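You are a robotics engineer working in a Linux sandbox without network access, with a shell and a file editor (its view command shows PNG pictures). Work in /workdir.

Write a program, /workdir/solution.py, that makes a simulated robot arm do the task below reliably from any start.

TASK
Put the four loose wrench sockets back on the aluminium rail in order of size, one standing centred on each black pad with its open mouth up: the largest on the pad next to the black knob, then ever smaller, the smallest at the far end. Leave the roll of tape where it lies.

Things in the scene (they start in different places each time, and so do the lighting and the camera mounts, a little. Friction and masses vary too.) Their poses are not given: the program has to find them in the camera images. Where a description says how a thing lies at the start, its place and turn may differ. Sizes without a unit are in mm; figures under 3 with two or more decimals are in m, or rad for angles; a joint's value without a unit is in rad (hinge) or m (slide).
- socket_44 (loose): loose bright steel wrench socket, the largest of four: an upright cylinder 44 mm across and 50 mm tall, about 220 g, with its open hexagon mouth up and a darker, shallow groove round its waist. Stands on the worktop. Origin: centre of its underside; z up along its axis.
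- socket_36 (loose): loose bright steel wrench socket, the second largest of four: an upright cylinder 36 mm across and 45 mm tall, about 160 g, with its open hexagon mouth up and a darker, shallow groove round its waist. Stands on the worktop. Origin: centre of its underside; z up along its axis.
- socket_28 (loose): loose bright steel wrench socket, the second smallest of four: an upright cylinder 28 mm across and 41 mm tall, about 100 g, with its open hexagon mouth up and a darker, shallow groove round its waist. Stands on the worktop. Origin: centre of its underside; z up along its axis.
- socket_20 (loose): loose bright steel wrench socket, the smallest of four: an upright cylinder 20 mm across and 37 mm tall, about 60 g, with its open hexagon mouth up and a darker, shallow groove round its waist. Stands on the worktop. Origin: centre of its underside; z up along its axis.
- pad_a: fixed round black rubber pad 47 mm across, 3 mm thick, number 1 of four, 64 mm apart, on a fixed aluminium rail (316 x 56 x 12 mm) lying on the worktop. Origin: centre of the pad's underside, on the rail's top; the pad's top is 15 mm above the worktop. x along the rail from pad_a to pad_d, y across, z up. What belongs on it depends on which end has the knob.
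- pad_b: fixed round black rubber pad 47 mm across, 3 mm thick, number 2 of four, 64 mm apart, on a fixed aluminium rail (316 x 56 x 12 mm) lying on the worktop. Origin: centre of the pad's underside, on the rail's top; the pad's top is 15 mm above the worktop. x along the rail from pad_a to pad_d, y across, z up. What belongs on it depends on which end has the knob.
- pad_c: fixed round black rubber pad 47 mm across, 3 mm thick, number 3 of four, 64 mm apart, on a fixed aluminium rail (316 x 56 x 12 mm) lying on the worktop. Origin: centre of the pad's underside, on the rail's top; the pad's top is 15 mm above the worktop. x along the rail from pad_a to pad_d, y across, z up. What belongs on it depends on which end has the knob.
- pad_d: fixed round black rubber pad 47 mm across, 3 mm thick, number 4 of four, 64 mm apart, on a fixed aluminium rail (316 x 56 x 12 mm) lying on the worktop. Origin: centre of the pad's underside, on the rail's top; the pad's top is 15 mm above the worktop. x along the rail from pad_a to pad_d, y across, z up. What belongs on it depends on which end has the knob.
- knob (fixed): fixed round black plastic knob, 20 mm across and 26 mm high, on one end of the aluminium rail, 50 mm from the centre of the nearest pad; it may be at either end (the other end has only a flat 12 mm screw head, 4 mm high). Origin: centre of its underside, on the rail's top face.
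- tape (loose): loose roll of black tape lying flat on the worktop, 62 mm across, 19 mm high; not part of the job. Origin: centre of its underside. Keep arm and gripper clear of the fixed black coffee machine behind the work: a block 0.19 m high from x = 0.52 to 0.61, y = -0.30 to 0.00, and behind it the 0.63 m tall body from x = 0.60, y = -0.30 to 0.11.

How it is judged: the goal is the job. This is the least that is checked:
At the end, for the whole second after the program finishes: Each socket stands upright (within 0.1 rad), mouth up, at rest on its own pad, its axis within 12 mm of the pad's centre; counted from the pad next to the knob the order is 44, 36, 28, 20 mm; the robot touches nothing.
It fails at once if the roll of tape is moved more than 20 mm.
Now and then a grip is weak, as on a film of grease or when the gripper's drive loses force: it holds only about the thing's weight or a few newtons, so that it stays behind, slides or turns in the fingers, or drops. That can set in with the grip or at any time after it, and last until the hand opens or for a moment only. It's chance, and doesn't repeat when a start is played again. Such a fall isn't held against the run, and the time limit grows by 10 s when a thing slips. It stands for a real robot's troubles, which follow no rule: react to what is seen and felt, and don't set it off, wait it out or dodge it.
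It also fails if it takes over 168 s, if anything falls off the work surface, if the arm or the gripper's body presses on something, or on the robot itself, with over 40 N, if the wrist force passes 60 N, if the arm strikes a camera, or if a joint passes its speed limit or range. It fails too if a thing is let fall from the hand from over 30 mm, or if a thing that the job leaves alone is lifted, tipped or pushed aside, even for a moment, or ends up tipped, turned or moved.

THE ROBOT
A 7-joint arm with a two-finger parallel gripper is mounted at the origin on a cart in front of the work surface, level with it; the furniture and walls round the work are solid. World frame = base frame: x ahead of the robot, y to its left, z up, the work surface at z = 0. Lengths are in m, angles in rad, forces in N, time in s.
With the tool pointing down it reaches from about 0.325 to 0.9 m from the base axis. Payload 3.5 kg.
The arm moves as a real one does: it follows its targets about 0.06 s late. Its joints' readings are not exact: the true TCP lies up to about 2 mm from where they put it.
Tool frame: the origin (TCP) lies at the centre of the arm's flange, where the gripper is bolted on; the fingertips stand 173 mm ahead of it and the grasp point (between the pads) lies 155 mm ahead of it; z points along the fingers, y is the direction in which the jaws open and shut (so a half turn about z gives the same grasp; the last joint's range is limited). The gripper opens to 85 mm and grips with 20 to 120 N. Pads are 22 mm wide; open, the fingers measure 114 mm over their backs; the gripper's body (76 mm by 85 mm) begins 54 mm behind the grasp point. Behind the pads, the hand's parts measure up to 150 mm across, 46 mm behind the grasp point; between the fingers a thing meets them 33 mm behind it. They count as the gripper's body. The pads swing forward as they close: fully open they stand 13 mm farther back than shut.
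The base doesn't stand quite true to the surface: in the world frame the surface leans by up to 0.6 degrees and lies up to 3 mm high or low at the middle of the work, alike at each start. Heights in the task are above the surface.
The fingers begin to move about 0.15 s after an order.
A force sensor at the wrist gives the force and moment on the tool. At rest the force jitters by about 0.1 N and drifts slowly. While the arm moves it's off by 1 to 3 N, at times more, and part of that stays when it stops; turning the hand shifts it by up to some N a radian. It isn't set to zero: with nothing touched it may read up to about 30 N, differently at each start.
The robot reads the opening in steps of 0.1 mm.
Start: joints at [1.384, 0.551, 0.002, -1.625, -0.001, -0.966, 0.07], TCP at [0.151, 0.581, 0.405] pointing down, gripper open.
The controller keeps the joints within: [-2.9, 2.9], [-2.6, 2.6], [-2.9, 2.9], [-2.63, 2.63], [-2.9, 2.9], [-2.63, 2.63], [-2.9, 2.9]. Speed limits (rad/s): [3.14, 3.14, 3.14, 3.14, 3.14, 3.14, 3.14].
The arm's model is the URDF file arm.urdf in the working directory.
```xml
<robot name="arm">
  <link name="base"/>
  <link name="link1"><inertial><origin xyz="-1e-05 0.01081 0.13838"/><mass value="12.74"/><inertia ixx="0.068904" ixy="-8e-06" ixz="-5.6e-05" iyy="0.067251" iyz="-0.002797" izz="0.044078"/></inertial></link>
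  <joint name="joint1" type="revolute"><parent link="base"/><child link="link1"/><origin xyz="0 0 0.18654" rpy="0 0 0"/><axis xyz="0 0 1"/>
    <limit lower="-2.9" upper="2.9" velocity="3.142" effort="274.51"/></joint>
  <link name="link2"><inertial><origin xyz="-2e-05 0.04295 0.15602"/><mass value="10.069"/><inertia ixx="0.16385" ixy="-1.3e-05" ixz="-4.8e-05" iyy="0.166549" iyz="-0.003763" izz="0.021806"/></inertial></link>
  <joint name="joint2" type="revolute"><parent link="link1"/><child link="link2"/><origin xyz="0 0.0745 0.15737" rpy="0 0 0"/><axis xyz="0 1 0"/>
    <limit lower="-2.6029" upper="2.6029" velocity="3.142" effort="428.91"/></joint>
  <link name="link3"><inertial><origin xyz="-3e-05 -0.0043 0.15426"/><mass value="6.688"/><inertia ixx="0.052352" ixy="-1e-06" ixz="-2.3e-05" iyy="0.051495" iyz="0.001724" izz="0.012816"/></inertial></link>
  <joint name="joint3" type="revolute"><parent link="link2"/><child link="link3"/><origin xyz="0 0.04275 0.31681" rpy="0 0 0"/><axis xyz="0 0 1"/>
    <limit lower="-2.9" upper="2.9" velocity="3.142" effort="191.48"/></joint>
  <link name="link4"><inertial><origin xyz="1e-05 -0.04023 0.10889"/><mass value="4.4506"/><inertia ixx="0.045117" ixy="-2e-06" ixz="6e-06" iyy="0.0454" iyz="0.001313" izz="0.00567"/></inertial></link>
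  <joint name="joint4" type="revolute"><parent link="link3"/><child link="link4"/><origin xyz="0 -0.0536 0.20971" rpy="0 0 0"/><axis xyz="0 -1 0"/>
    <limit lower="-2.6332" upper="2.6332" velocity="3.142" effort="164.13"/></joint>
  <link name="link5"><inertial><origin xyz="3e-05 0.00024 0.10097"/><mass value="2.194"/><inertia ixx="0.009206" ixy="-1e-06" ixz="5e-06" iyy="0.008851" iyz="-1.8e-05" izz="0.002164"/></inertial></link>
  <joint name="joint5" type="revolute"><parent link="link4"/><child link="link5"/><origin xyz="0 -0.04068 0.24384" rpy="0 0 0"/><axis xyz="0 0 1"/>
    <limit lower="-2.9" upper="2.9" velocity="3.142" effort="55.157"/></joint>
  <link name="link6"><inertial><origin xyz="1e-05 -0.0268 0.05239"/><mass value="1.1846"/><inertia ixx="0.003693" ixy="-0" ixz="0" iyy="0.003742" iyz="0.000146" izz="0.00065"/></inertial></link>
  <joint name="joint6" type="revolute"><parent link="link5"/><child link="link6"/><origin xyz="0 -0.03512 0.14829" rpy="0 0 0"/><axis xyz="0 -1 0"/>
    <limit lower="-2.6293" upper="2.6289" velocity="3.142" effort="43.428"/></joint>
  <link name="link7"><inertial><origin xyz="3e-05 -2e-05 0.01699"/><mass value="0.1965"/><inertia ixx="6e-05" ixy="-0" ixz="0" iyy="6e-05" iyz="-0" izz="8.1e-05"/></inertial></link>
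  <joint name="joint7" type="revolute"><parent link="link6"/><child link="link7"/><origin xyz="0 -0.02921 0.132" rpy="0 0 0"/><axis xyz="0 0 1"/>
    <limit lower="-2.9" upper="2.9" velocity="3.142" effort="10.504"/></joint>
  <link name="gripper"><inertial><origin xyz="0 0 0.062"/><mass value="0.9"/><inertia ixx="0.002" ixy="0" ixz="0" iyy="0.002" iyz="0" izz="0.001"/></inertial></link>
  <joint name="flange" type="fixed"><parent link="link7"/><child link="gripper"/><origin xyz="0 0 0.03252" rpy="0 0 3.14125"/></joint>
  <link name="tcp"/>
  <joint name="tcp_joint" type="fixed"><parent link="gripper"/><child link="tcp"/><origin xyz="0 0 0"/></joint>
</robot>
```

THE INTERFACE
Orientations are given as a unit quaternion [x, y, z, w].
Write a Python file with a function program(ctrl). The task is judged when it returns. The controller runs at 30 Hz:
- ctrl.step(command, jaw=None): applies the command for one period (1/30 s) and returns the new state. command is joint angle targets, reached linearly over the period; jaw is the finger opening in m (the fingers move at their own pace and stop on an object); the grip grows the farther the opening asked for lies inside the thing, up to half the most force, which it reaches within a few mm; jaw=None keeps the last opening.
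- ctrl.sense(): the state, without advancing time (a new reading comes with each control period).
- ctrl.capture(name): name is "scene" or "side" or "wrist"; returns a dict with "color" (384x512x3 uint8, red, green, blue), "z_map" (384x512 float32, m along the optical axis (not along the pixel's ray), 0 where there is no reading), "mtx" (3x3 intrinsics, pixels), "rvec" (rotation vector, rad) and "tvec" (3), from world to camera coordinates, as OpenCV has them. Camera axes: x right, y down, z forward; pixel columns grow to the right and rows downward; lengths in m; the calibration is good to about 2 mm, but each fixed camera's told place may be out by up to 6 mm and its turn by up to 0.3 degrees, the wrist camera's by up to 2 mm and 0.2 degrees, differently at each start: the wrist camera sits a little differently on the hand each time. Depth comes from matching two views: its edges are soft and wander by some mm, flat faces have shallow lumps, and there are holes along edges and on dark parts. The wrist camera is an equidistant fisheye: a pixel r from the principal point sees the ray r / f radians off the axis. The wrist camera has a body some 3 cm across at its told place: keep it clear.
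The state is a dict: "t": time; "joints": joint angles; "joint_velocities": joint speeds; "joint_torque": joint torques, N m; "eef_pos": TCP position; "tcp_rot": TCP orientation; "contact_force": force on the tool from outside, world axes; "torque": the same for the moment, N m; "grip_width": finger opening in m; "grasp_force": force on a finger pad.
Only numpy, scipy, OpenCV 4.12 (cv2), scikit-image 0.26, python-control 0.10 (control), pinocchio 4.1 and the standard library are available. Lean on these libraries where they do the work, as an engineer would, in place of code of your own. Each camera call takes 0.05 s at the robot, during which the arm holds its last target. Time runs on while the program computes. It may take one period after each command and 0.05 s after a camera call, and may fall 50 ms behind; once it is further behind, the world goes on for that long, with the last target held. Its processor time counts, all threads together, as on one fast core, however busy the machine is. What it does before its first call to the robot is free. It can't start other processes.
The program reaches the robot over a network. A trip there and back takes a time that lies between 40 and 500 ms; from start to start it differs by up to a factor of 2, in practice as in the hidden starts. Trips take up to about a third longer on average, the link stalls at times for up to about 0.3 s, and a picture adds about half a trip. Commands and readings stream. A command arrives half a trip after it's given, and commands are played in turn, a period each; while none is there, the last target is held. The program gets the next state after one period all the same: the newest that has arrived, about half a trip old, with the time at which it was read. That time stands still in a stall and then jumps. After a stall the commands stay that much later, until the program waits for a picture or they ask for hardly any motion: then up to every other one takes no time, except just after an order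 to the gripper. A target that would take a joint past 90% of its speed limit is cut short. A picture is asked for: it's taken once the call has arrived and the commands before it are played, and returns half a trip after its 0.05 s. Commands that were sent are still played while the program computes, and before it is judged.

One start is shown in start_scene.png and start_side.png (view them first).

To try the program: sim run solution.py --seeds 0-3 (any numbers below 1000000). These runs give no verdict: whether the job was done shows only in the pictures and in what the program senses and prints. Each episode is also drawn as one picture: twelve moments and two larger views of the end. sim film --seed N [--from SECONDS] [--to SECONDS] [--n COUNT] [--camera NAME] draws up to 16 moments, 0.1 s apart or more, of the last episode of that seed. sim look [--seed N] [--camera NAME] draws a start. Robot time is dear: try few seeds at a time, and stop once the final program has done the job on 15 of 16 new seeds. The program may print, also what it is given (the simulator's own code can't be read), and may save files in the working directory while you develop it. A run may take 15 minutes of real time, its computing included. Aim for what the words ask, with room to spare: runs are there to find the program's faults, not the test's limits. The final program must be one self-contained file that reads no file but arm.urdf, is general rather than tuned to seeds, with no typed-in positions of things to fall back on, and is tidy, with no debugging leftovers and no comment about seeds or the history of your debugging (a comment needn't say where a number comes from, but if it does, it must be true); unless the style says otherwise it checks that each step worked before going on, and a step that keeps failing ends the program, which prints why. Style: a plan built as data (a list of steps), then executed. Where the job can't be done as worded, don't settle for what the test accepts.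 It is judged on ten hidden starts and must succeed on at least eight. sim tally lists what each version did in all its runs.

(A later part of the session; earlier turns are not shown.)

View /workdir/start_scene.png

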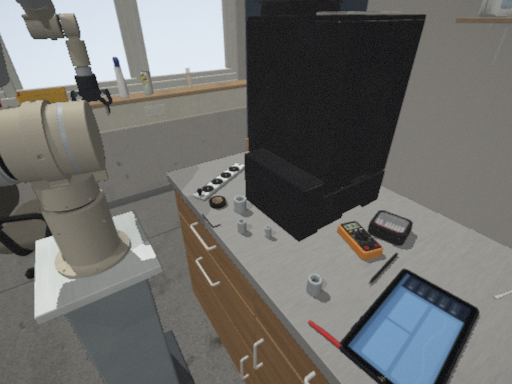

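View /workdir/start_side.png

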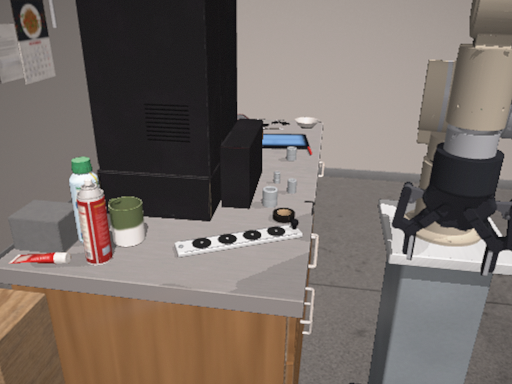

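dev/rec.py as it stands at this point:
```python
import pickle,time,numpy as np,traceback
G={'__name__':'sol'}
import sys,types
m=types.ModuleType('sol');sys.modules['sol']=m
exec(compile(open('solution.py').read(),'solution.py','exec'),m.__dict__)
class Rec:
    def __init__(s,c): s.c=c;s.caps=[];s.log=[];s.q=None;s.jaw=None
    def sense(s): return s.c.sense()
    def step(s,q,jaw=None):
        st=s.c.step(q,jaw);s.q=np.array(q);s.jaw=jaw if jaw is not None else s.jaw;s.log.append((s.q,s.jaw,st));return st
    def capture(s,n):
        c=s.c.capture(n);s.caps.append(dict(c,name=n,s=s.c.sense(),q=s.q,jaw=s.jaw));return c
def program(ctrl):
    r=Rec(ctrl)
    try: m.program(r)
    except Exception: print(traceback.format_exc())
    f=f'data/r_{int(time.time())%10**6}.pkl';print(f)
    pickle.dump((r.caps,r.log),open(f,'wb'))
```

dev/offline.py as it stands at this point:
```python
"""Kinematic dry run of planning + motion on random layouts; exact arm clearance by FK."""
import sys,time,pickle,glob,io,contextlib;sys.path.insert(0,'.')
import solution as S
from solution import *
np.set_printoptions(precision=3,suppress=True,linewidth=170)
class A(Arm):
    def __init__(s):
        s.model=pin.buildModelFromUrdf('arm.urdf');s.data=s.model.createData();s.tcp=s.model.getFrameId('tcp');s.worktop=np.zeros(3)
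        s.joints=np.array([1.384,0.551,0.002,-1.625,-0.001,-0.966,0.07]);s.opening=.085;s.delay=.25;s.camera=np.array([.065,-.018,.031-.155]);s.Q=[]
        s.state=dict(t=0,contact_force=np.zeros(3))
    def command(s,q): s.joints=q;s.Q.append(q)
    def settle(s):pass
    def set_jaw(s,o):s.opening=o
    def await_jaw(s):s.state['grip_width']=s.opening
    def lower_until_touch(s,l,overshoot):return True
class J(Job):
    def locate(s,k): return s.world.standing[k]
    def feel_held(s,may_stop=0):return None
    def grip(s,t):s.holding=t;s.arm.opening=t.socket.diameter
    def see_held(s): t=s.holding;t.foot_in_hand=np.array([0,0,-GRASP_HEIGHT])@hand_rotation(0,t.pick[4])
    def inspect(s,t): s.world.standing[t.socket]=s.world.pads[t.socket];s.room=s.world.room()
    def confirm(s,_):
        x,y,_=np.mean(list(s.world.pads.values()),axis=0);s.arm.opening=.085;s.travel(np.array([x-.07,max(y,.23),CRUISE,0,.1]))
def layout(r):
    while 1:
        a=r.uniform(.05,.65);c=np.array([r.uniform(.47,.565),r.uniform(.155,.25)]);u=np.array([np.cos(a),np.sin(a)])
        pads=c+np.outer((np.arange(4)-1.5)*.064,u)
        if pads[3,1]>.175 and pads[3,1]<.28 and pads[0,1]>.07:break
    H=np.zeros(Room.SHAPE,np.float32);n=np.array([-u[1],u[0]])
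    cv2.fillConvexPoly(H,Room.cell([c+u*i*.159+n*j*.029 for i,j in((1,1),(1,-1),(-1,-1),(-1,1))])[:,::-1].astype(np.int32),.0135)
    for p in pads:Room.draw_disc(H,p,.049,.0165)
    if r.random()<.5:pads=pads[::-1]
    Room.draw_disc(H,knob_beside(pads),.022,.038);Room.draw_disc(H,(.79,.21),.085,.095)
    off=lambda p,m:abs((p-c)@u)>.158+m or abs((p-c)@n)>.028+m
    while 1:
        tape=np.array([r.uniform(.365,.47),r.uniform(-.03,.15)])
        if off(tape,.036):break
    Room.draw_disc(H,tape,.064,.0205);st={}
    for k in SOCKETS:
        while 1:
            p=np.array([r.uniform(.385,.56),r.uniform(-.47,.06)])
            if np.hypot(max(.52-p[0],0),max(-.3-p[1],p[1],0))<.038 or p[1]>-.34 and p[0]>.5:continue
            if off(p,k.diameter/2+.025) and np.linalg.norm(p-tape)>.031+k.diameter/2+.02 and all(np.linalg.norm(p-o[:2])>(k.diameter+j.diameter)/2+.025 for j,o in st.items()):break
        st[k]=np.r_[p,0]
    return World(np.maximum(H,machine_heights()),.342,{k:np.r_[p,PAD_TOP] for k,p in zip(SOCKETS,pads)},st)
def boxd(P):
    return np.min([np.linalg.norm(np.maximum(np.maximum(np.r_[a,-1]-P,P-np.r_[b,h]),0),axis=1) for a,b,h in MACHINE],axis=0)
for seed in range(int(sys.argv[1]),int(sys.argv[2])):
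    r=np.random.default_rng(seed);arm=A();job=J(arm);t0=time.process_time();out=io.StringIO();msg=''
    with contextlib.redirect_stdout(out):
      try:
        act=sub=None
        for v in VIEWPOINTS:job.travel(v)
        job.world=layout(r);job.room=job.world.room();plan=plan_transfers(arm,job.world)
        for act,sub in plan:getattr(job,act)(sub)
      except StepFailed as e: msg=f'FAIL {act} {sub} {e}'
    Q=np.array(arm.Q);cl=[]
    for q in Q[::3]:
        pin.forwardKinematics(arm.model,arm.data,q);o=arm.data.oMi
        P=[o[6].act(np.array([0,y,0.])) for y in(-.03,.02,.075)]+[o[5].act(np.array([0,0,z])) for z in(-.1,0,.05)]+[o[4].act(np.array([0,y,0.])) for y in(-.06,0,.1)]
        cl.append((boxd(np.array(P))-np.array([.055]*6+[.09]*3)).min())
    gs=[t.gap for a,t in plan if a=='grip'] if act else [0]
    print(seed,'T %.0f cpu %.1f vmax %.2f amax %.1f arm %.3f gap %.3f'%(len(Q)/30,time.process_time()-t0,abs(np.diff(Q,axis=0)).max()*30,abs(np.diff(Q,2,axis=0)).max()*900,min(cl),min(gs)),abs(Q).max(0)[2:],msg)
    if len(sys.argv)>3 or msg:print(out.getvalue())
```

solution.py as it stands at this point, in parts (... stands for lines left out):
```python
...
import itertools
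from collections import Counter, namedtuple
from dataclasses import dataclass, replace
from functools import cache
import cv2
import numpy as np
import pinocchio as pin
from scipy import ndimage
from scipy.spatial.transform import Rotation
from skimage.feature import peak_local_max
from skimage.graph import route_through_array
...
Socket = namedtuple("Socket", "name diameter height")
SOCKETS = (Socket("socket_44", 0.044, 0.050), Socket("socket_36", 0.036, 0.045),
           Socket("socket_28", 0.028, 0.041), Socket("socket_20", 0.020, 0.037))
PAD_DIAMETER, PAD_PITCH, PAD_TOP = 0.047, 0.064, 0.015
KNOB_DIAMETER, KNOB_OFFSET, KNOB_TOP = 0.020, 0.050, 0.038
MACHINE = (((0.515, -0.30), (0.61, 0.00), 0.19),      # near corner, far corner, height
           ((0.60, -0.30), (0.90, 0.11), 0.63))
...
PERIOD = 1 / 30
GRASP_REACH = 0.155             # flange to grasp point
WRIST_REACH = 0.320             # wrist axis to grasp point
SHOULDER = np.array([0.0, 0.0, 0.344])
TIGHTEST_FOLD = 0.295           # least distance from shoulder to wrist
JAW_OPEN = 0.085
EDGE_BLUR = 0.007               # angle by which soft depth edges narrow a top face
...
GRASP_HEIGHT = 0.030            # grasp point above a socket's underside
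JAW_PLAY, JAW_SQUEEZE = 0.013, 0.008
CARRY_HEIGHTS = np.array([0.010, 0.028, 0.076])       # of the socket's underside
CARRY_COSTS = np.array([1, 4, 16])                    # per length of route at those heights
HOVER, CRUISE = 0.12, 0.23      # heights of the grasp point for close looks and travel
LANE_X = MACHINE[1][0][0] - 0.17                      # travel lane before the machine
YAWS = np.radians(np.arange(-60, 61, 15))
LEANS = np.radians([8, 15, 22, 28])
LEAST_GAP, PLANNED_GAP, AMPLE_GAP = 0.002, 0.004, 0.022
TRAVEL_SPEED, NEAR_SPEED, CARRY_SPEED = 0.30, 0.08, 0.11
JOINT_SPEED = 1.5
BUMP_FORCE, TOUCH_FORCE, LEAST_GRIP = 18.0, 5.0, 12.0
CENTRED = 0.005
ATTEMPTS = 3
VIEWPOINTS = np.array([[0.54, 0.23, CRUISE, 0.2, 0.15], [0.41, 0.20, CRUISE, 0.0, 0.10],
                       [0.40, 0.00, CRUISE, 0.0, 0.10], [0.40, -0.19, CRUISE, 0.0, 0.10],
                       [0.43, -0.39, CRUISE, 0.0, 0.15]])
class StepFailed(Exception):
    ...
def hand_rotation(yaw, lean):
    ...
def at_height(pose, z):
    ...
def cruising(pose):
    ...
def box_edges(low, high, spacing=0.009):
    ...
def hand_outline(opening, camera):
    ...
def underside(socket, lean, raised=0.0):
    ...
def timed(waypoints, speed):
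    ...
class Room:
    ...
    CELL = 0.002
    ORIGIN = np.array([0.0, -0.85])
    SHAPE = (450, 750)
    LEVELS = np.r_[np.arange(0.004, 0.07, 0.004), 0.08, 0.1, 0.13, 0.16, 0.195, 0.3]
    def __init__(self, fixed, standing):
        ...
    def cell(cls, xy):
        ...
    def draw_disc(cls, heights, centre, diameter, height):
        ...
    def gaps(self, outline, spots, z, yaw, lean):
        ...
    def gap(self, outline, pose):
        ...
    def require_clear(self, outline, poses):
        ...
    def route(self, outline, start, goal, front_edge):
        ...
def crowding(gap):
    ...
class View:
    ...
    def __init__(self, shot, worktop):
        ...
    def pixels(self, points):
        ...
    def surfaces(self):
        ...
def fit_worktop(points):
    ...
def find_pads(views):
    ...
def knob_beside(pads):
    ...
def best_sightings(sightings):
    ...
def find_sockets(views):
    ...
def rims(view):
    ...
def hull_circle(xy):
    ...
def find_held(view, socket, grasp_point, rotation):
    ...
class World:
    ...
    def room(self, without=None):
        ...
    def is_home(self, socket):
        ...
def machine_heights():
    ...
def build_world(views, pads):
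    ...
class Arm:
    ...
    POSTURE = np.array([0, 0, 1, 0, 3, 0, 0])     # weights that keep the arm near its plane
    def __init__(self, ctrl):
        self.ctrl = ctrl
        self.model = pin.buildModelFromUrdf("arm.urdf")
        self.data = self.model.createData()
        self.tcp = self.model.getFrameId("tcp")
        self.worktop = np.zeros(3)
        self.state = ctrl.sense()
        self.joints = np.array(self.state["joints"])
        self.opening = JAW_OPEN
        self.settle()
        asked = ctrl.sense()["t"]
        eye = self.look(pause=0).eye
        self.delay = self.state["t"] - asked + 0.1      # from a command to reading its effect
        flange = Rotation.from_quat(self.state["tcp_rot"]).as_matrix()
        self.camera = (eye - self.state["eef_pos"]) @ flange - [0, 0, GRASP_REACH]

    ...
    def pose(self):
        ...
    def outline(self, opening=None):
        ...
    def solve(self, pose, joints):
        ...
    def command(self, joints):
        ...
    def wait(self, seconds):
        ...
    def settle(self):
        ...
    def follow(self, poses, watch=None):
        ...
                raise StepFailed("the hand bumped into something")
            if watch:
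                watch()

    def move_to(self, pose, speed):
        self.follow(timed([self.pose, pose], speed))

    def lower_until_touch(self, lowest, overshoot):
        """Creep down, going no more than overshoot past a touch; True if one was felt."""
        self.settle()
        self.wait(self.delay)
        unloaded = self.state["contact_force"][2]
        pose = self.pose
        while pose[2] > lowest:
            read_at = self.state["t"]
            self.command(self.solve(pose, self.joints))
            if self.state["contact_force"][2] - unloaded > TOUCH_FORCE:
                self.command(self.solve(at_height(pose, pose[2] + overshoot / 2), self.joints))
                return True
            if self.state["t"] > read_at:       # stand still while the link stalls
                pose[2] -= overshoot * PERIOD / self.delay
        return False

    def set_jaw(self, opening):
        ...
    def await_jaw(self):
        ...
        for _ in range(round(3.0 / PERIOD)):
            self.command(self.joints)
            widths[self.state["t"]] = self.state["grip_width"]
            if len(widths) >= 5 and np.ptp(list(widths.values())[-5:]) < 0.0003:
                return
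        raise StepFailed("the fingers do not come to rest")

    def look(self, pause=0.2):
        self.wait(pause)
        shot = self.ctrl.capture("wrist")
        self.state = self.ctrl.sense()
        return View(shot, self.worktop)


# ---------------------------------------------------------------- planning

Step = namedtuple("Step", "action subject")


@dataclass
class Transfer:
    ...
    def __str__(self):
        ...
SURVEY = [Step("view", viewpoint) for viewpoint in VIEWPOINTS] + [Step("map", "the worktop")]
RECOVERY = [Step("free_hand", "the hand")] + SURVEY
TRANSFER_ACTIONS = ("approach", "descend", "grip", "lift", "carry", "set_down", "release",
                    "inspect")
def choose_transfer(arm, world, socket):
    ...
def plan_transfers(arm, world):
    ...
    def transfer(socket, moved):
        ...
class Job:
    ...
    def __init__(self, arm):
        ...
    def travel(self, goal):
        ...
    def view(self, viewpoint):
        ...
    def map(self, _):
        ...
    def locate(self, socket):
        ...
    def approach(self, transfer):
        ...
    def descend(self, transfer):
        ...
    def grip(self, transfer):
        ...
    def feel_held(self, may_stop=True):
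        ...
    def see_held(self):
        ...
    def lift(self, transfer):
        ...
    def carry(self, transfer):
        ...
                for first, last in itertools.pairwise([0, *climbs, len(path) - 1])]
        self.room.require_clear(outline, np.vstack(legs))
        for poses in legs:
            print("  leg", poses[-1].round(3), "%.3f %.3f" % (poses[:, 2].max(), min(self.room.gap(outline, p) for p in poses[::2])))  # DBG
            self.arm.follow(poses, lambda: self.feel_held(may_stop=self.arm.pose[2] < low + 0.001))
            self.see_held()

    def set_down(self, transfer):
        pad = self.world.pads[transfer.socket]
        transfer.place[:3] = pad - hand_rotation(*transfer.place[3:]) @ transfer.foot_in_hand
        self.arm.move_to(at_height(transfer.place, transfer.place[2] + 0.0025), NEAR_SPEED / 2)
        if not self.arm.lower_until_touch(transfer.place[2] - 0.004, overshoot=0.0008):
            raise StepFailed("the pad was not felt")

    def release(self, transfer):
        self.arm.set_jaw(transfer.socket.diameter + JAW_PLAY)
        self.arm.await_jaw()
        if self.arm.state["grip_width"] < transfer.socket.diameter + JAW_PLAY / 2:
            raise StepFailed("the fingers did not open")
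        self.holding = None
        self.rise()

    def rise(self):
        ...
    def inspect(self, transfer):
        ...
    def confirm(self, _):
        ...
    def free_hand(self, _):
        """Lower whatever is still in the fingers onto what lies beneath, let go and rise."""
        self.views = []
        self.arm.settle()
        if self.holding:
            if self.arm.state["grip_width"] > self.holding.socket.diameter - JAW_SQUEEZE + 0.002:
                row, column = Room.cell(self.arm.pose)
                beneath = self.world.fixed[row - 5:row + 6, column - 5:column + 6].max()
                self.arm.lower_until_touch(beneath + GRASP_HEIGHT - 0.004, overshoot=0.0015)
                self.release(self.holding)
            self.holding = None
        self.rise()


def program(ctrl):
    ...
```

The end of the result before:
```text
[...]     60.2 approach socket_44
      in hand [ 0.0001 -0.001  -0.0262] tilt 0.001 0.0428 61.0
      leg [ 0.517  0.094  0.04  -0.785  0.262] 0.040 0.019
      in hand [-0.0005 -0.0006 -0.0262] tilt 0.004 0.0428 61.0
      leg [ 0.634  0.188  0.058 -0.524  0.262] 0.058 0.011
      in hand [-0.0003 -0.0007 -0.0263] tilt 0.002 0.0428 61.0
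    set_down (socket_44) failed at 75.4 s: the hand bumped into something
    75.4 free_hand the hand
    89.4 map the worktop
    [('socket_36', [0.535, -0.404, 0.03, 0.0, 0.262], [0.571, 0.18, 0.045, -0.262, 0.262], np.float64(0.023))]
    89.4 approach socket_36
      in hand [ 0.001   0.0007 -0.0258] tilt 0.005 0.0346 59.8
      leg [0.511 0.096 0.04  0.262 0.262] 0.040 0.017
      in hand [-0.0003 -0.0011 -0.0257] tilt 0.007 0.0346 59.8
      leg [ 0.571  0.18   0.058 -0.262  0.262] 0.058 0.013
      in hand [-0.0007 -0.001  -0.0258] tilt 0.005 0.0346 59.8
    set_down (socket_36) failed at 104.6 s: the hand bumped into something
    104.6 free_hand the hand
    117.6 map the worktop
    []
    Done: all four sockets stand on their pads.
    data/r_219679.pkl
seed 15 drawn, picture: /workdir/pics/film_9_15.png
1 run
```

```bash
cd /workdir; cat > dev/a8.py <<'E'
import sys,pickle;sys.path.insert(0,'.')
from solution import *
np.set_printoptions(precision=4,suppress=True)
for f in ('data/r_219447.pkl','data/r_219679.pkl'):
    caps,log=pickle.load(open(f,'rb'))
    for c in caps[:7]:
        s=c['s'];print(s['t'],(View(c,np.zeros(3)).eye-s['eef_pos'])@Rotation.from_quat(s['tcp_rot']).as_matrix(),abs(s['joint_velocities']).max().round(3))
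    for l in log[:14]:print('  ',l[2]['t'],l[2]['eef_pos'],abs(l[2]['joint_velocities']).max().round(3))
E
python3 dev/a8.py; ls -la data
```

```text
0.15 [ 0.0659 -0.018   0.0273] 0.121
3.525 [ 0.0647 -0.0178  0.0313] 0.003
5.0917 [ 0.0649 -0.0179  0.0313] 0.003
6.8583 [ 0.0649 -0.0178  0.0312] 0.003
8.5917 [ 0.0648 -0.0179  0.0314] 0.002
10.3583 [ 0.0649 -0.018   0.0314] 0.004
14.125 [ 0.0651 -0.0181  0.0313] 0.003
   0.0 [0.1502 0.5793 0.3975] 0.003
   0.2917 [0.1496 0.5786 0.3933] 0.043
   0.325 [0.1496 0.5788 0.3941] 0.019
   0.35 [0.1497 0.5789 0.3944] 0.019
   0.3917 [0.15   0.5788 0.3951] 0.029
   0.425 [0.15   0.5789 0.3958] 0.024
   0.4583 [0.1498 0.5791 0.3963] 0.017
   0.4917 [0.1497 0.5792 0.3965] 0.017
   0.525 [0.1496 0.5793 0.3966] 0.007
   0.5583 [0.1497 0.5793 0.3967] 0.007
   0.5917 [0.1499 0.5794 0.3966] 0.059
   0.625 [0.1501 0.5796 0.3965] 0.131
   0.65 [0.1502 0.5796 0.3961] 0.176
   0.6917 [0.1501 0.579  0.3951] 0.256
0.1417 [ 0.0659 -0.0179  0.0273] 0.121
3.5 [ 0.0648 -0.0178  0.0313] 0.004
5.0417 [ 0.0649 -0.0179  0.0313] 0.003
6.975 [ 0.065  -0.0179  0.0312] 0.001
8.675 [ 0.0648 -0.0179  0.0314] 0.002
10.4167 [ 0.0649 -0.018   0.0314] 0.004
13.8 [ 0.0651 -0.0179  0.0313] 0.003
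   0.0083 [0.1502 0.5793 0.3975] 0.002
   0.3 [0.1496 0.5787 0.3938] 0.027
   0.3333 [0.1497 0.5788 0.3943] 0.017
   0.3667 [0.1499 0.5788 0.3948] 0.027
   0.4 [0.15   0.5788 0.3955] 0.028
   0.4333 [0.1499 0.579  0.3961] 0.015
   0.4667 [0.1498 0.5792 0.3964] 0.021
   0.5 [0.1496 0.5793 0.3965] 0.01
   0.5333 [0.1497 0.5794 0.3966] 0.005
   0.5667 [0.1498 0.5793 0.3966] 0.045
   0.6 [0.1501 0.5795 0.3965] 0.116
   0.6333 [0.1502 0.5796 0.3961] 0.176
   0.6667 [0.1501 0.5792 0.3954] 0.239
   0.7 [0.1499 0.5783 0.3943] 0.314
total 295012
drwxr-xr-x 2 agent agent     4096 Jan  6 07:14 .
drwxr-xr-x 6 agent agent     4096 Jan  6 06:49 ..
-rw-r--r-- 1 agent agent  4130605 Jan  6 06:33 p0_17227876.pkl
-rw-r--r-- 1 agent agent 19427036 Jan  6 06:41 p1_17719552.pkl
-rw-r--r-- 1 agent agent 19427036 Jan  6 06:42 p1_17745822.pkl
-rw-r--r-- 1 agent agent 19427036 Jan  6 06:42 p1_17777218.pkl
-rw-r--r-- 1 agent agent  8425454 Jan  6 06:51 r_218277.pkl
-rw-r--r-- 1 agent agent 41473680 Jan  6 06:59 r_218779.pkl
-rw-r--r-- 1 agent agent 61309554 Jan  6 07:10 r_219447.pkl
-rw-r--r-- 1 agent agent 67108864 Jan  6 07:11 r_219504.pkl
-rw-r--r-- 1 agent agent 61342323 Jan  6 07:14 r_219679.pkl
```

```bash
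cd /workdir; rm data/r_219504.pkl data/r_219447.pkl data/r_219679.pkl; python3 - <<'E'
s=open('solution.py').read()
def rep(a,b):
    global s
    assert s.count(a)==1,a
    s=s.replace(a,b)
def between(a,b,new):
    global s
    i=s.index(a);j=s.index(b,i) if b else len(s);s=s[:i]+new+s[j:]
between("        self.settle()\n        asked","\n    @property",'''        self.camera_offsets = []
        self.camera = None          # in tool axes from the grasp point
        self.delay = None           # from giving a command to reading its effect
        self.look()
''')
between("    def look(self","# ---------------------------------------------------------------- planning",'''    def look(self):
        """Take a wrist picture, which also shows the link's delay and the camera's mounting."""
        self.wait(0.2)
        asked = self.state["t"]
        view = View(self.ctrl.capture("wrist"), self.worktop)
        self.state = self.ctrl.sense()
        self.delay = min(self.delay or np.inf, self.state["t"] - asked + 0.1)
        flange = Rotation.from_quat(self.state["tcp_rot"]).as_matrix()
        self.camera_offsets.append((view.origin - self.state["eef_pos"]) @ flange)
        self.camera = np.median(self.camera_offsets, axis=0) - [0, 0, GRASP_REACH]
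        return view


''')
rep('''        view = View(self.ctrl.capture("wrist"), self.worktop)
        self.state = self.ctrl.sense()
''','''        shot = self.ctrl.capture("wrist")
        self.state = self.ctrl.sense()
        view = View(shot, self.worktop)
''')
rep('''        self.delay = min(self.delay or np.inf, self.state["t"] - asked + 0.1)
''','''        self.picture_times.append(self.state["t"] - asked)
        self.delay = np.median(self.picture_times) + 0.1
''')
rep("        self.camera_offsets = []\n","        self.camera_offsets, self.picture_times = [], []\n")
between("    def set_down","    def release",'''    def set_down(self, transfer):
        pad = self.world.pads[transfer.socket]
        transfer.place[:3] = pad - hand_rotation(*transfer.place[3:]) @ transfer.foot_in_hand
        self.arm.move_to(at_height(transfer.place, self.arm.pose[2]), NEAR_SPEED)
        if not (self.arm.lower_until_touch(transfer.place[2] + 0.002, overshoot=0.002)
                or self.arm.lower_until_touch(transfer.place[2] - 0.004, overshoot=0.0008)):
            raise StepFailed("the pad was not felt")

''')
rep('''        self.settle()
        self.wait(self.delay)
        unloaded = self.state["contact_force"][2]
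        pose = self.pose
''','''        pose = self.pose
''')
rep('''    def lower_until_touch(self, lowest, overshoot):
        """Creep down, going no more than overshoot past a touch; True if one was felt."""
        pose = self.pose
''','''    def lower_until_touch(self, expected):
        """Creep down to a little below the expected height; True if a touch ended it.

        The pace suits the link's delay, and is slower still near that height.
        """
        self.settle()
        self.wait(self.delay)
        unloaded = self.state["contact_force"][2]
        pose = self.pose
''')
rep('''        while pose[2] > lowest:
''','''        while pose[2] > expected - 0.004:
            overshoot = 0.002 if pose[2] > expected + 0.002 else 0.0008
''')
rep('''        if not (self.arm.lower_until_touch(transfer.place[2] + 0.002, overshoot=0.002)
                or self.arm.lower_until_touch(transfer.place[2] - 0.004, overshoot=0.0008)):
''','''        if not self.arm.lower_until_touch(transfer.place[2]):
''')
rep("(beneath + GRASP_HEIGHT - 0.004, overshoot=0.0015)","(beneath + GRASP_HEIGHT)")
open('solution.py','w').write(s)
r=open('dev/rec.py').read()
r=r.replace("pickle.dump((r.caps,r.log),open(f,'wb'))","pickle.dump(([dict(c,z_map=c['z_map'].astype('f2')) for c in r.caps[-55:]],r.log),open(f,'wb'))")
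open('dev/rec.py','w').write(r)
E
sed -i 's/touch(s,l,overshoot)/touch(s,l)/' dev/offline.py
sim run dev/rec.py --seeds 26; sim run dev/rec.py --seeds 9;  sim run dev/rec.py --seeds 34-35
```

```text
seed 26: ran (118.82 s, 2.88 s of it while the program computed)
  peaks (forces smoothed over 0.04 s; joint_speed as a share of its limit): {'wrist_N': 11.69, 'joint_speed': 0.47}
  printed:
    10.4 map the worktop
    [('socket_44', [0.46, -0.02, 0.03, -0.262, 0.489], [0.598, 0.286, 0.045, 0.0, 0.489], np.float64(0.015)), ('socket_36', [0.472, -0.133, 0.03, 0.0, 0.489], [0.541, 0.258, 0.045, 0.262, 0.489], np.float64(0.021)), ('socket_28', [0.471, -0.268, 0.03, 0.0, 0.489], [0.483, 0.23, 0.045, 0.262, 0.489], np.float64(0.023)), ('socket_20', [0.443, -0.384, 0.03, 0.0, 0.14], [0.426, 0.202, 0.045, 0.0, 0.14], np.float64(0.03))]
    10.4 approach socket_44
    grip (socket_44) failed at 16.7 s: the grip has weakened to 10.7 N
    16.7 free_hand the hand
    30.2 map the worktop
    [('socket_44', [0.46, -0.02, 0.03, -0.262, 0.489], [0.598, 0.286, 0.045, 0.0, 0.489], np.float64(0.015)), ('socket_36', [0.471, -0.133, 0.03, 0.0, 0.489], [0.541, 0.258, 0.045, 0.262, 0.489], np.float64(0.021)), ('socket_28', [0.47, -0.268, 0.03, 0.0, 0.489], [0.483, 0.23, 0.045, 0.262, 0.489], np.float64(0.023)), ('socket_20', [0.444, -0.384, 0.03, 0.0, 0.14], [0.426, 0.202, 0.045, 0.0, 0.14], np.float64(0.03))]
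    30.2 approach socket_44
      in hand [ 0.0001 -0.0004 -0.0311] tilt 0.003 0.0426 62.0
      leg [ 0.599  0.201  0.04  -0.175  0.489] 0.040 0.022
      in hand [ 0.0001 -0.0003 -0.031 ] tilt 0.001 0.0433 28.0
      leg [0.598 0.286 0.058 0.    0.489] 0.058 0.015
      in hand [ 0.0002 -0.0003 -0.0311] tilt 0.001 0.0433 28.0
    set_down (socket_44) failed at 46.0 s: the pad was not felt
    46.0 free_hand the hand
    57.0 map the worktop
    [('socket_36', [0.471, -0.133, 0.03, 0.0, 0.489], [0.541, 0.258, 0.045, 0.262, 0.489], np.float64(0.021)), ('socket_28', [0.47, -0.268, 0.03, 0.0, 0.489], [0.483, 0.23, 0.045, 0.262, 0.489], np.float64(0.023)), ('socket_20', [0.443, -0.384, 0.03, 0.0, 0.14], [0.426, 0.202, 0.045, 0.0, 0.14], np.float64(0.03))]
    57.0 approach socket_36
      in hand [-0.0015 -0.002  -0.0309] tilt 0.003 0.0346 60.5
      leg [0.546 0.178 0.04  0.175 0.489] 0.040 0.020
      in hand [-0.001  -0.0021 -0.0309] tilt 0.006 0.0346 60.6
      leg [0.541 0.258 0.058 0.262 0.489] 0.058 0.023
      in hand [-0.001  -0.0023 -0.031 ] tilt 0.004 0.0346 60.6
    socket_36 is on its pad, 2.1 mm off centre
    75.0 approach socket_28
      in hand [-0.0021 -0.0023 -0.0308] tilt 0.006 0.0264 59.8
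      leg [0.486 0.152 0.04  0.175 0.489] 0.040 0.020
      in hand [-0.0018 -0.0025 -0.0308] tilt 0.008 0.0264 59.8
      leg [0.483 0.23  0.058 0.262 0.489] 0.058 0.024
      in hand [-0.0018 -0.0027 -0.0307] tilt 0.007 0.0264 59.8
    socket_28 is on its pad, 2.9 mm off centre
    95.9 approach socket_20
      in hand [ 0.0008 -0.0008 -0.0302] tilt 0.016 0.0181 58.6
      leg [ 0.429  0.126  0.04  -0.     0.14 ] 0.040 0.022
      in hand [ 0.001  -0.0006 -0.0301] tilt 0.005 0.0181 58.6
      leg [0.426 0.202 0.058 0.    0.14 ] 0.058 0.025
      in hand [-0.0004 -0.0013 -0.03  ] tilt 0.011 0.0181 58.5
    socket_20 is on its pad, 1.4 mm off centre
    Done: all four sockets stand on their pads.
    data/r_219907.pkl
seed 26 drawn, picture: /workdir/pics/film_10_26.png
1 run
seed 9: ran (38.01 s, 5.43 s of it while the program computed)
  peaks (forces smoothed over 0.04 s; joint_speed as a share of its limit): {'wrist_N': 2.09, 'joint_speed': 0.29}
  printed:
    10.6 map the worktop
    map (the worktop) failed at 10.6 s: in no order is there room to move all the sockets
    10.6 free_hand the hand
    22.7 map the worktop
    map (the worktop) failed at 22.7 s: in no order is there room to move all the sockets
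    22.7 free_hand the hand
    34.9 map the worktop
    map (the worktop) failed at 34.9 s: in no order is there room to move all the sockets
    Giving up: map (the worktop) has failed 3 times.
    data/r_219970.pkl
seed 9 drawn, picture: /workdir/pics/film_11_9.png
1 run
seed 34: ran (92.22 s, 1.93 s of it while the program computed)
  peaks (forces smoothed over 0.04 s; joint_speed as a share of its limit): {'wrist_N': 13.82, 'joint_speed': 0.45}
  printed:
    10.4 map the worktop
    [('socket_28', [0.44, 0.043, 0.03, -1.047, 0.262], [0.51, 0.244, 0.045, 0.0, 0.262], np.float64(0.023)), ('socket_36', [0.406, -0.184, 0.03, 0.0, 0.14], [0.452, 0.218, 0.045, 0.0, 0.14], np.float64(0.023)), ('socket_44', [0.382, -0.288, 0.03, 0.0, 0.14], [0.393, 0.192, 0.045, 0.0, 0.14], np.float64(0.016)), ('socket_20', [0.449, -0.436, 0.03, 0.0, 0.14], [0.568, 0.271, 0.045, 0.0, 0.14], np.float64(0.027))]
    10.4 approach socket_28
      in hand [-0.0001  0.     -0.0306] tilt 0.013 0.0265 59.0
      leg [ 0.51   0.165  0.04  -0.262  0.262] 0.040 0.024
      in hand [ 0.0001 -0.0002 -0.0306] tilt 0.009 0.0265 59.0
      leg [ 0.51   0.244  0.058 -0.     0.262] 0.058 0.023
      in hand [ 0.0003 -0.0003 -0.0305] tilt 0.007 0.0265 59.0
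    socket_28 is on its pad, 0.6 mm off centre
    27.9 approach socket_36
      in hand [ 0.0007 -0.0002 -0.0305] tilt 0.007 0.0346 59.8
      leg [ 0.393 -0.074  0.04   0.     0.14 ] 0.040 0.016
      in hand [ 0.0007  0.     -0.0304] tilt 0.004 0.0346 59.8
      leg [0.457 0.136 0.04  0.    0.14 ] 0.058 0.014
      in hand [ 0.0006 -0.0002 -0.0304] tilt 0.005 0.0346 59.8
      leg [0.452 0.218 0.058 0.    0.14 ] 0.058 0.025
      in hand [ 0.0005 -0.0002 -0.0304] tilt 0.007 0.0346 59.8
    socket_36 is on its pad, 0.1 mm off centre
    46.8 approach socket_44
      in hand [-0.0002 -0.0015 -0.0305] tilt 0.003 0.0428 61.1
      leg [ 0.403 -0.107  0.04  -0.     0.14 ] 0.040 0.020
      in hand [-0.0003 -0.0016 -0.0305] tilt 0.004 0.0428 61.1
      leg [0.41  0.113 0.04  0.    0.14 ] 0.058 0.011
      in hand [-0.0002 -0.0016 -0.0305] tilt 0.002 0.0428 61.1
      leg [0.393 0.192 0.058 0.    0.14 ] 0.058 0.016
      in hand [ 0.0001 -0.0016 -0.0304] tilt 0.003 0.0428 61.1
    socket_44 is on its pad, 1.7 mm off centre
    66.2 approach socket_20
      in hand [ 0.0008 -0.0005 -0.0309] tilt 0.014 0.0181 58.6
      leg [ 0.563  0.194  0.04  -0.175  0.14 ] 0.040 0.017
      in hand [ 0.001  -0.0008 -0.0309] tilt 0.009 0.0181 58.5
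      leg [0.568 0.271 0.058 0.    0.14 ] 0.058 0.024
      in hand [ 0.0004 -0.0005 -0.0308] tilt 0.021 0.0181 58.5
    socket_20 is on its pad, 1.0 mm off centre
    Done: all four sockets stand on their pads.
    data/r_220107.pkl
seed 35: ran (96.75 s, 1.88 s of it while the program computed)
  peaks (forces smoothed over 0.04 s; joint_speed as a share of its limit): {'wrist_N': 12.05, 'joint_speed': 0.43}
  printed:
    10.6 map the worktop
    [('socket_36', [0.459, 0.002, 0.03, 0.262, 0.384], [0.561, 0.189, 0.045, 0.0, 0.384], np.float64(0.022)), ('socket_44', [0.444, -0.21, 0.03, 0.262, 0.262], [0.615, 0.224, 0.045, 0.0, 0.262], np.float64(0.015)), ('socket_28', [0.379, -0.229, 0.03, 0.0, 0.14], [0.507, 0.155, 0.045, 0.0, 0.14], np.float64(0.021)), ('socket_20', [0.457, -0.436, 0.03, 0.0, 0.14], [0.454, 0.12, 0.045, 0.0, 0.14], np.float64(0.025))]
    10.6 approach socket_36
      in hand [-0.0004 -0.0023 -0.0309] tilt 0.004 0.0346 59.8
      leg [ 0.53   0.092  0.04  -0.087  0.384] 0.040 0.014
      in hand [-0.0013 -0.0021 -0.0309] tilt 0.003 0.0346 59.8
      leg [0.561 0.189 0.058 0.    0.384] 0.058 0.013
      in hand [-0.0011 -0.0022 -0.0309] tilt 0.005 0.0346 59.8
    socket_36 is on its pad, 1.5 mm off centre
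    27.8 approach socket_44
      in hand [ 0.0008 -0.0019 -0.0304] tilt 0.001 0.0429 61.0
      leg [ 0.45  -0.129  0.04   0.524  0.262] 0.040 0.019
      in hand [ 0.0012 -0.0015 -0.0304] tilt 0.003 0.0429 61.0
      leg [ 0.46   0.031  0.04  -0.     0.262] 0.058 0.019
      in hand [ 0.0003 -0.002  -0.0304] tilt 0.003 0.0429 61.0
      leg [0.56  0.281 0.04  0.    0.262] 0.058 0.020
      in hand [ 0.0003 -0.002  -0.0304] tilt 0.001 0.0429 61.0
      leg [ 0.615  0.224  0.058 -0.     0.262] 0.058 0.016
      in hand [ 0.0008 -0.0011 -0.0305] tilt 0.002 0.0429 61.0
    socket_44 is on its pad, 0.4 mm off centre
    51.5 approach socket_28
      in hand [ 0.0007 -0.001  -0.0305] tilt 0.007 0.0265 59.0
      leg [ 0.426 -0.129  0.04   0.175  0.14 ] 0.040 0.023
      in hand [ 0.0008 -0.0008 -0.0305] tilt 0.008 0.0265 59.0
      leg [ 0.499  0.075  0.04  -0.262  0.14 ] 0.058 0.017
      in hand [ 0.0002 -0.0008 -0.0305] tilt 0.014 0.0265 59.0
      leg [ 0.507  0.155  0.058 -0.     0.14 ] 0.058 0.012
      in hand [ 0.0006 -0.0008 -0.0305] tilt 0.010 0.0265 59.0
    socket_28 is on its pad, 0.5 mm off centre
    72.0 approach socket_20
      in hand [ 0.0011 -0.0003 -0.0304] tilt 0.019 0.0182 58.6
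      leg [ 0.43  -0.127  0.04   0.262  0.14 ] 0.040 0.019
      in hand [ 0.001  -0.001  -0.0304] tilt 0.022 0.0182 58.5
      leg [0.453 0.043 0.04  0.262 0.14 ] 0.058 0.019
      in hand [ 0.0015 -0.0001 -0.0304] tilt 0.010 0.0182 58.5
      leg [ 0.454  0.12   0.058 -0.     0.14 ] 0.058 0.021
      in hand [ 0.001  -0.0007 -0.0305] tilt 0.012 0.0182 58.6
    socket_20 is on its pad, 1.0 mm off centre
    Done: all four sockets stand on their pads.
    data/r_220113.pkl
seed 34 drawn, picture: /workdir/pics/film_13_34.png
seed 35 drawn, picture: /workdir/pics/film_13_35.png
2 run
```

```bash
cd /workdir; cat > dev/a9.py <<'E'
import sys,pickle;sys.path.insert(0,'.');fs=sys.argv[1:];sys.argv=['',0,0]
exec(open('dev/offline.py').read())
def load(f):
    caps,log=pickle.load(open(f,'rb'))
    for c in caps:c['z_map']=c['z_map'].astype('f4')
    W=caps[1:6];plane=fit_worktop(np.vstack([View(c,np.zeros(3)).surfaces()[::7] for c in W]));V=[View(c,plane) for c in caps]
    return caps,log,V,build_world(V[1:6],find_pads(V[1:6]))
E
cat > dev/a10.py <<'E'
exec(open('dev/a9.py').read())
caps,log,V,w=load('data/r_219970.pkl');print(w.standing,w.pads);arm=A()
for k in SOCKETS:
    room=w.room(without=k);print(k.name)
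    for lean in LEANS:
        o=np.vstack([arm.outline(k.diameter+JAW_PLAY),underside(k,lean,.013)])
        for f in (w.standing[k],w.pads[k]):print(round(lean,2),(1000*np.array([room.gap(o,np.r_[f+[0,0,.03],y,lean]) for y in YAWS])).round())
cv2.imwrite('m.png',np.hstack([caps[i]['color'][...,::-1] for i in(1,2,3)]))
np.set_printoptions(precision=4)
for f in('data/r_219907.pkl','data/r_220107.pkl','data/r_220113.pkl'):
    caps,log,V,w=load(f);print(f,[(k.name,(1000*(p-w.pads[k])[:2]).round(1).tolist()) for k,p in find_sockets(V[-1:]).items()])
caps,log,V,w=load('data/r_219907.pkl')
for q,j,s in log[::2]:
    if 15.9<s['t']<17.5 or 37<s['t']<47 and int(s['t']*15)%3==0:
        arm.joints=q;print('%.2f %.4f %.1f %.4f'%(s['t'],arm.pose[2],s['grasp_force'],s['grip_width']),s['contact_force'].round(1))
E
python3 dev/a10.py
```

View /workdir/m.png

```text
{Socket(name='socket_44', diameter=0.044, height=0.05): array([ 0.511, -0.441,  0.   ]), Socket(name='socket_36', diameter=0.036, height=0.045): array([ 0.384, -0.205,  0.   ]), Socket(name='socket_28', diameter=0.028, height=0.041): array([ 0.459, -0.313,  0.   ]), Socket(name='socket_20', diameter=0.02, height=0.037): array([ 0.431, -0.011,  0.   ])} {Socket(name='socket_44', diameter=0.044, height=0.05): array([0.637, 0.182, 0.015]), Socket(name='socket_36', diameter=0.036, height=0.045): array([0.581, 0.152, 0.015]), Socket(name='socket_28', diameter=0.028, height=0.041): array([0.524, 0.122, 0.015]), Socket(name='socket_20', diameter=0.02, height=0.037): array([0.468, 0.092, 0.015])}
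socket_44
0.14 [-13.  -1.   9.  20.  27.  37.  42.  46.  52.]
0.14 [ -1.  -1.   1.  -1.  -1.  -1. -11. -21. -27.]
0.26 [ 5. 19. 33. 44. 59. 68. 63. 58. 59.]
0.26 [ -1.  -1.  -1.   1.  -1.  -1. -16. -35. -57.]
0.38 [27. 45. 52. 63. 65. 68. 62. 58. 59.]
0.38 [ -1.  -1.  -1.   1.  -1.  -1.  -1. -13. -39.]
0.49 [31. 41. 51. 54. 53. 60. 61. 59. 61.]
0.49 [ -1.  -1.  -1.   3.  -1.  -1.  -1.  -1. -23.]
socket_36
0.14 [63. 59. 57. 57. 65. 67. 71. 69. 63.]
0.14 [ -1.  -1.   6.  -1.  -1.  -1.  -1.  -9. -18.]
0.26 [67. 62. 58. 50. 49. 55. 69. 69. 67.]
0.26 [-1.  5. 13.  5. -1. -1. -1. -1. -1.]
0.38 [45. 28. 21.  8.  6. 18. 40. 68. 67.]
0.38 [11. 17. 21. 12.  3. -1. -1. -1. -1.]
0.49 [ 25.   2.  -8. -28. -30. -12.  19.  58.  54.]
0.49 [25. 27. 21. 12.  3. -1. -1. -1. -1.]
socket_28
0.14 [-1. -1.  3. -1. -1. -1. -1.  9.  7.]
0.14 [11.  1.  5. 10. 16. 31. 23. 13.  5.]
0.26 [-1.  1.  5. -1.  3.  5. 11. 19. 14.]
0.26 [17. 13. 19. 25. 27. 35. 31. 19. 10.]
0.38 [-1.  5.  7. 11. 19. 22. 25. 31. 21.]
0.38 [27. 27. 34. 39. 42. 42. 32. 23. 12.]
0.49 [-1.  9. 19. 25. 33. 35. 37. 31. 21.]
0.49 [35. 41. 49. 54. 49. 43. 29. 25.  9.]
socket_20
0.14 [19. 11.  9. 10. 17. 16. 15. 18. 15.]
0.14 [38. 45. 55. 49. 40. 30. 30. 26. 25.]
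0.26 [27. 21. 21. 17. 17. 17. 17. 20. 19.]
0.26 [51. 57. 63. 56. 45. 33. 30. 26. 17.]
0.38 [33. 29. 22. 18. 15.  2.  3. 17. 21.]
0.38 [67. 71. 70. 61. 53. 38. 30. 26. 15.]
0.49 [ 39.  31.  15.  -6. -15. -35. -32.  -9.  24.]
0.49 [78. 80. 73. 53. 36. 25. 10. 15. 14.]
data/r_219907.pkl [('socket_44', [-0.8, -0.8]), ('socket_20', [0.5, 0.4]), ('socket_36', [0.4, 2.1]), ('socket_28', [1.3, 2.1])]
data/r_220107.pkl [('socket_20', [-0.7, 0.1]), ('socket_44', [0.2, 0.8]), ('socket_28', [-1.2, -0.5]), ('socket_36', [-0.3, -0.7])]
data/r_220113.pkl [('socket_20', [-0.3, -0.7]), ('socket_44', [-1.2, 0.2]), ('socket_28', [-0.2, -0.1]), ('socket_36', [0.2, 1.4])]
15.92 0.0291 0.0 0.0570 [ 9.  -4.  -8.7]
15.98 0.0291 0.0 0.0570 [ 8.4 -4.3 -8.7]
16.05 0.0291 0.0 0.0570 [ 8.6 -4.2 -8.4]
16.12 0.0291 0.0 0.0570 [ 8.5 -4.4 -8.5]
16.18 0.0291 0.0 0.0500 [ 8.7 -4.6 -8.7]
16.25 0.0291 62.4 0.0426 [ 8.3 -5.9 -6.4]
16.32 0.0291 62.8 0.0426 [ 7.9 -4.1 -2.7]
16.38 0.0291 62.8 0.0426 [ 8.4 -4.  -5. ]
16.45 0.0291 62.6 0.0426 [ 8.5 -4.6 -5.7]
16.52 0.0291 14.6 0.0436 [ 8.5 -4.5 -7.6]
16.54 0.0291 12.2 0.0436 [ 9.  -4.6 -8.3]
16.65 0.0291 10.7 0.0437 [ 8.7 -4.3 -7.3]
16.72 0.0291 10.7 0.0437 [ 8.6 -4.3 -7.2]
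16.78 0.0291 10.7 0.0437 [ 8.7 -4.  -7.5]
16.85 0.0291 10.7 0.0437 [ 8.9 -4.1 -7.6]
16.92 0.0291 10.7 0.0437 [ 8.7 -4.  -7.5]
16.98 0.0291 10.7 0.0437 [ 9.  -4.2 -7.3]
17.05 0.0290 10.7 0.0437 [ 9.  -4.2 -7.2]
17.12 0.0288 10.7 0.0437 [ 9.  -4.2 -7.4]
17.18 0.0285 10.6 0.0437 [ 9.1 -4.2 -7.2]
17.25 0.0283 10.5 0.0437 [ 8.6 -4.1 -7.4]
17.32 0.0281 10.5 0.0437 [ 8.7 -4.3 -7.6]
17.38 0.0279 10.4 0.0437 [ 8.7 -4.  -7.5]
17.45 0.0276 10.4 0.0437 [ 8.4 -4.2 -7.6]
37.26 0.0391 62.0 0.0426 [  8.6  -4.4 -10.6]
37.46 0.0391 62.0 0.0426 [  8.6  -4.8 -10.6]
37.66 0.0392 62.0 0.0426 [ 8.2 -6.3 -9.8]
37.86 0.0392 62.0 0.0426 [  8.9  -5.1 -11.7]
38.06 0.0393 62.0 0.0426 [  7.6  -4.  -11.2]
38.26 0.0393 62.0 0.0426 [  7.6  -4.9 -11.1]
38.46 0.0394 62.0 0.0426 [  7.9  -5.  -11. ]
38.66 0.0394 62.0 0.0426 [  8.4  -4.3 -10.7]
38.86 0.0394 62.0 0.0426 [ 7.9 -4.9 -9.7]
39.06 0.0395 62.0 0.0426 [  8.7  -5.1 -10.4]
39.26 0.0395 62.0 0.0426 [  9.3  -4.9 -10.5]
39.46 0.0395 62.0 0.0426 [  7.8  -4.1 -11.6]
39.66 0.0395 62.0 0.0426 [  8.   -4.1 -11.3]
39.86 0.0395 62.0 0.0426 [  8.3  -4.6 -11.6]
40.06 0.0396 62.0 0.0426 [  8.   -4.7 -10.9]
40.26 0.0396 62.0 0.0426 [  8.7  -4.4 -10.7]
40.66 0.0397 28.0 0.0433 [  8.7  -4.4 -10.8]
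40.86 0.0469 28.0 0.0433 [  9.   -5.2 -11. ]
41.06 0.0570 28.0 0.0433 [ 8.8 -3.5 -9.7]
41.26 0.0576 28.0 0.0433 [  8.5  -4.9 -10.4]
41.46 0.0577 28.0 0.0433 [ 8.6 -3.5 -9.8]
41.66 0.0578 28.0 0.0433 [  8.7  -4.  -10.5]
41.86 0.0578 28.0 0.0433 [  8.4  -3.7 -10.7]
42.06 0.0578 28.0 0.0433 [  8.7  -5.1 -10.4]
42.46 0.0578 28.0 0.0433 [  8.5  -4.5 -10.6]
42.66 0.0578 28.0 0.0433 [  8.4  -4.8 -10.6]
42.86 0.0578 28.0 0.0433 [  8.4  -4.7 -10.6]
43.06 0.0578 28.0 0.0433 [  8.3  -4.6 -10.6]
43.26 0.0561 28.0 0.0433 [  8.3  -4.4 -10.1]
43.46 0.0544 28.0 0.0433 [  8.8  -4.7 -10.8]
43.66 0.0528 28.0 0.0433 [  8.6  -4.5 -10.6]
43.86 0.0511 28.0 0.0433 [  8.6  -4.5 -10.3]
44.06 0.0494 28.0 0.0433 [  8.6  -4.6 -10.5]
44.26 0.0477 28.0 0.0433 [  8.6  -4.5 -10.3]
44.46 0.0470 28.0 0.0433 [  8.6  -4.3 -10.8]
44.66 0.0464 28.0 0.0433 [  8.5  -4.4 -10.5]
44.86 0.0457 28.0 0.0433 [  8.7  -4.1 -10.7]
45.06 0.0450 28.0 0.0433 [  8.7  -4.4 -10.7]
45.25 0.0443 28.1 0.0433 [ 6.5 -4.3 -6.4]
45.46 0.0437 28.0 0.0433 [ 7.8 -4.9 -6.3]
45.66 0.0430 28.0 0.0433 [ 8.  -4.7 -6. ]
45.86 0.0423 27.8 0.0433 [ 8.1 -4.6 -6. ]
46.06 0.0420 27.6 0.0433 [ 7.8 -5.  -6.1]
46.26 0.0420 27.5 0.0433 [ 8.1 -4.9 -6.5]
46.46 0.0416 27.6 0.0433 [ 7.8 -5.  -6.2]
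46.66 0.0416 0.0 0.0504 [ 8.7 -4.2 -8.4]
46.85 0.0416 0.0 0.0570 [ 8.4 -4.4 -8.6]
```

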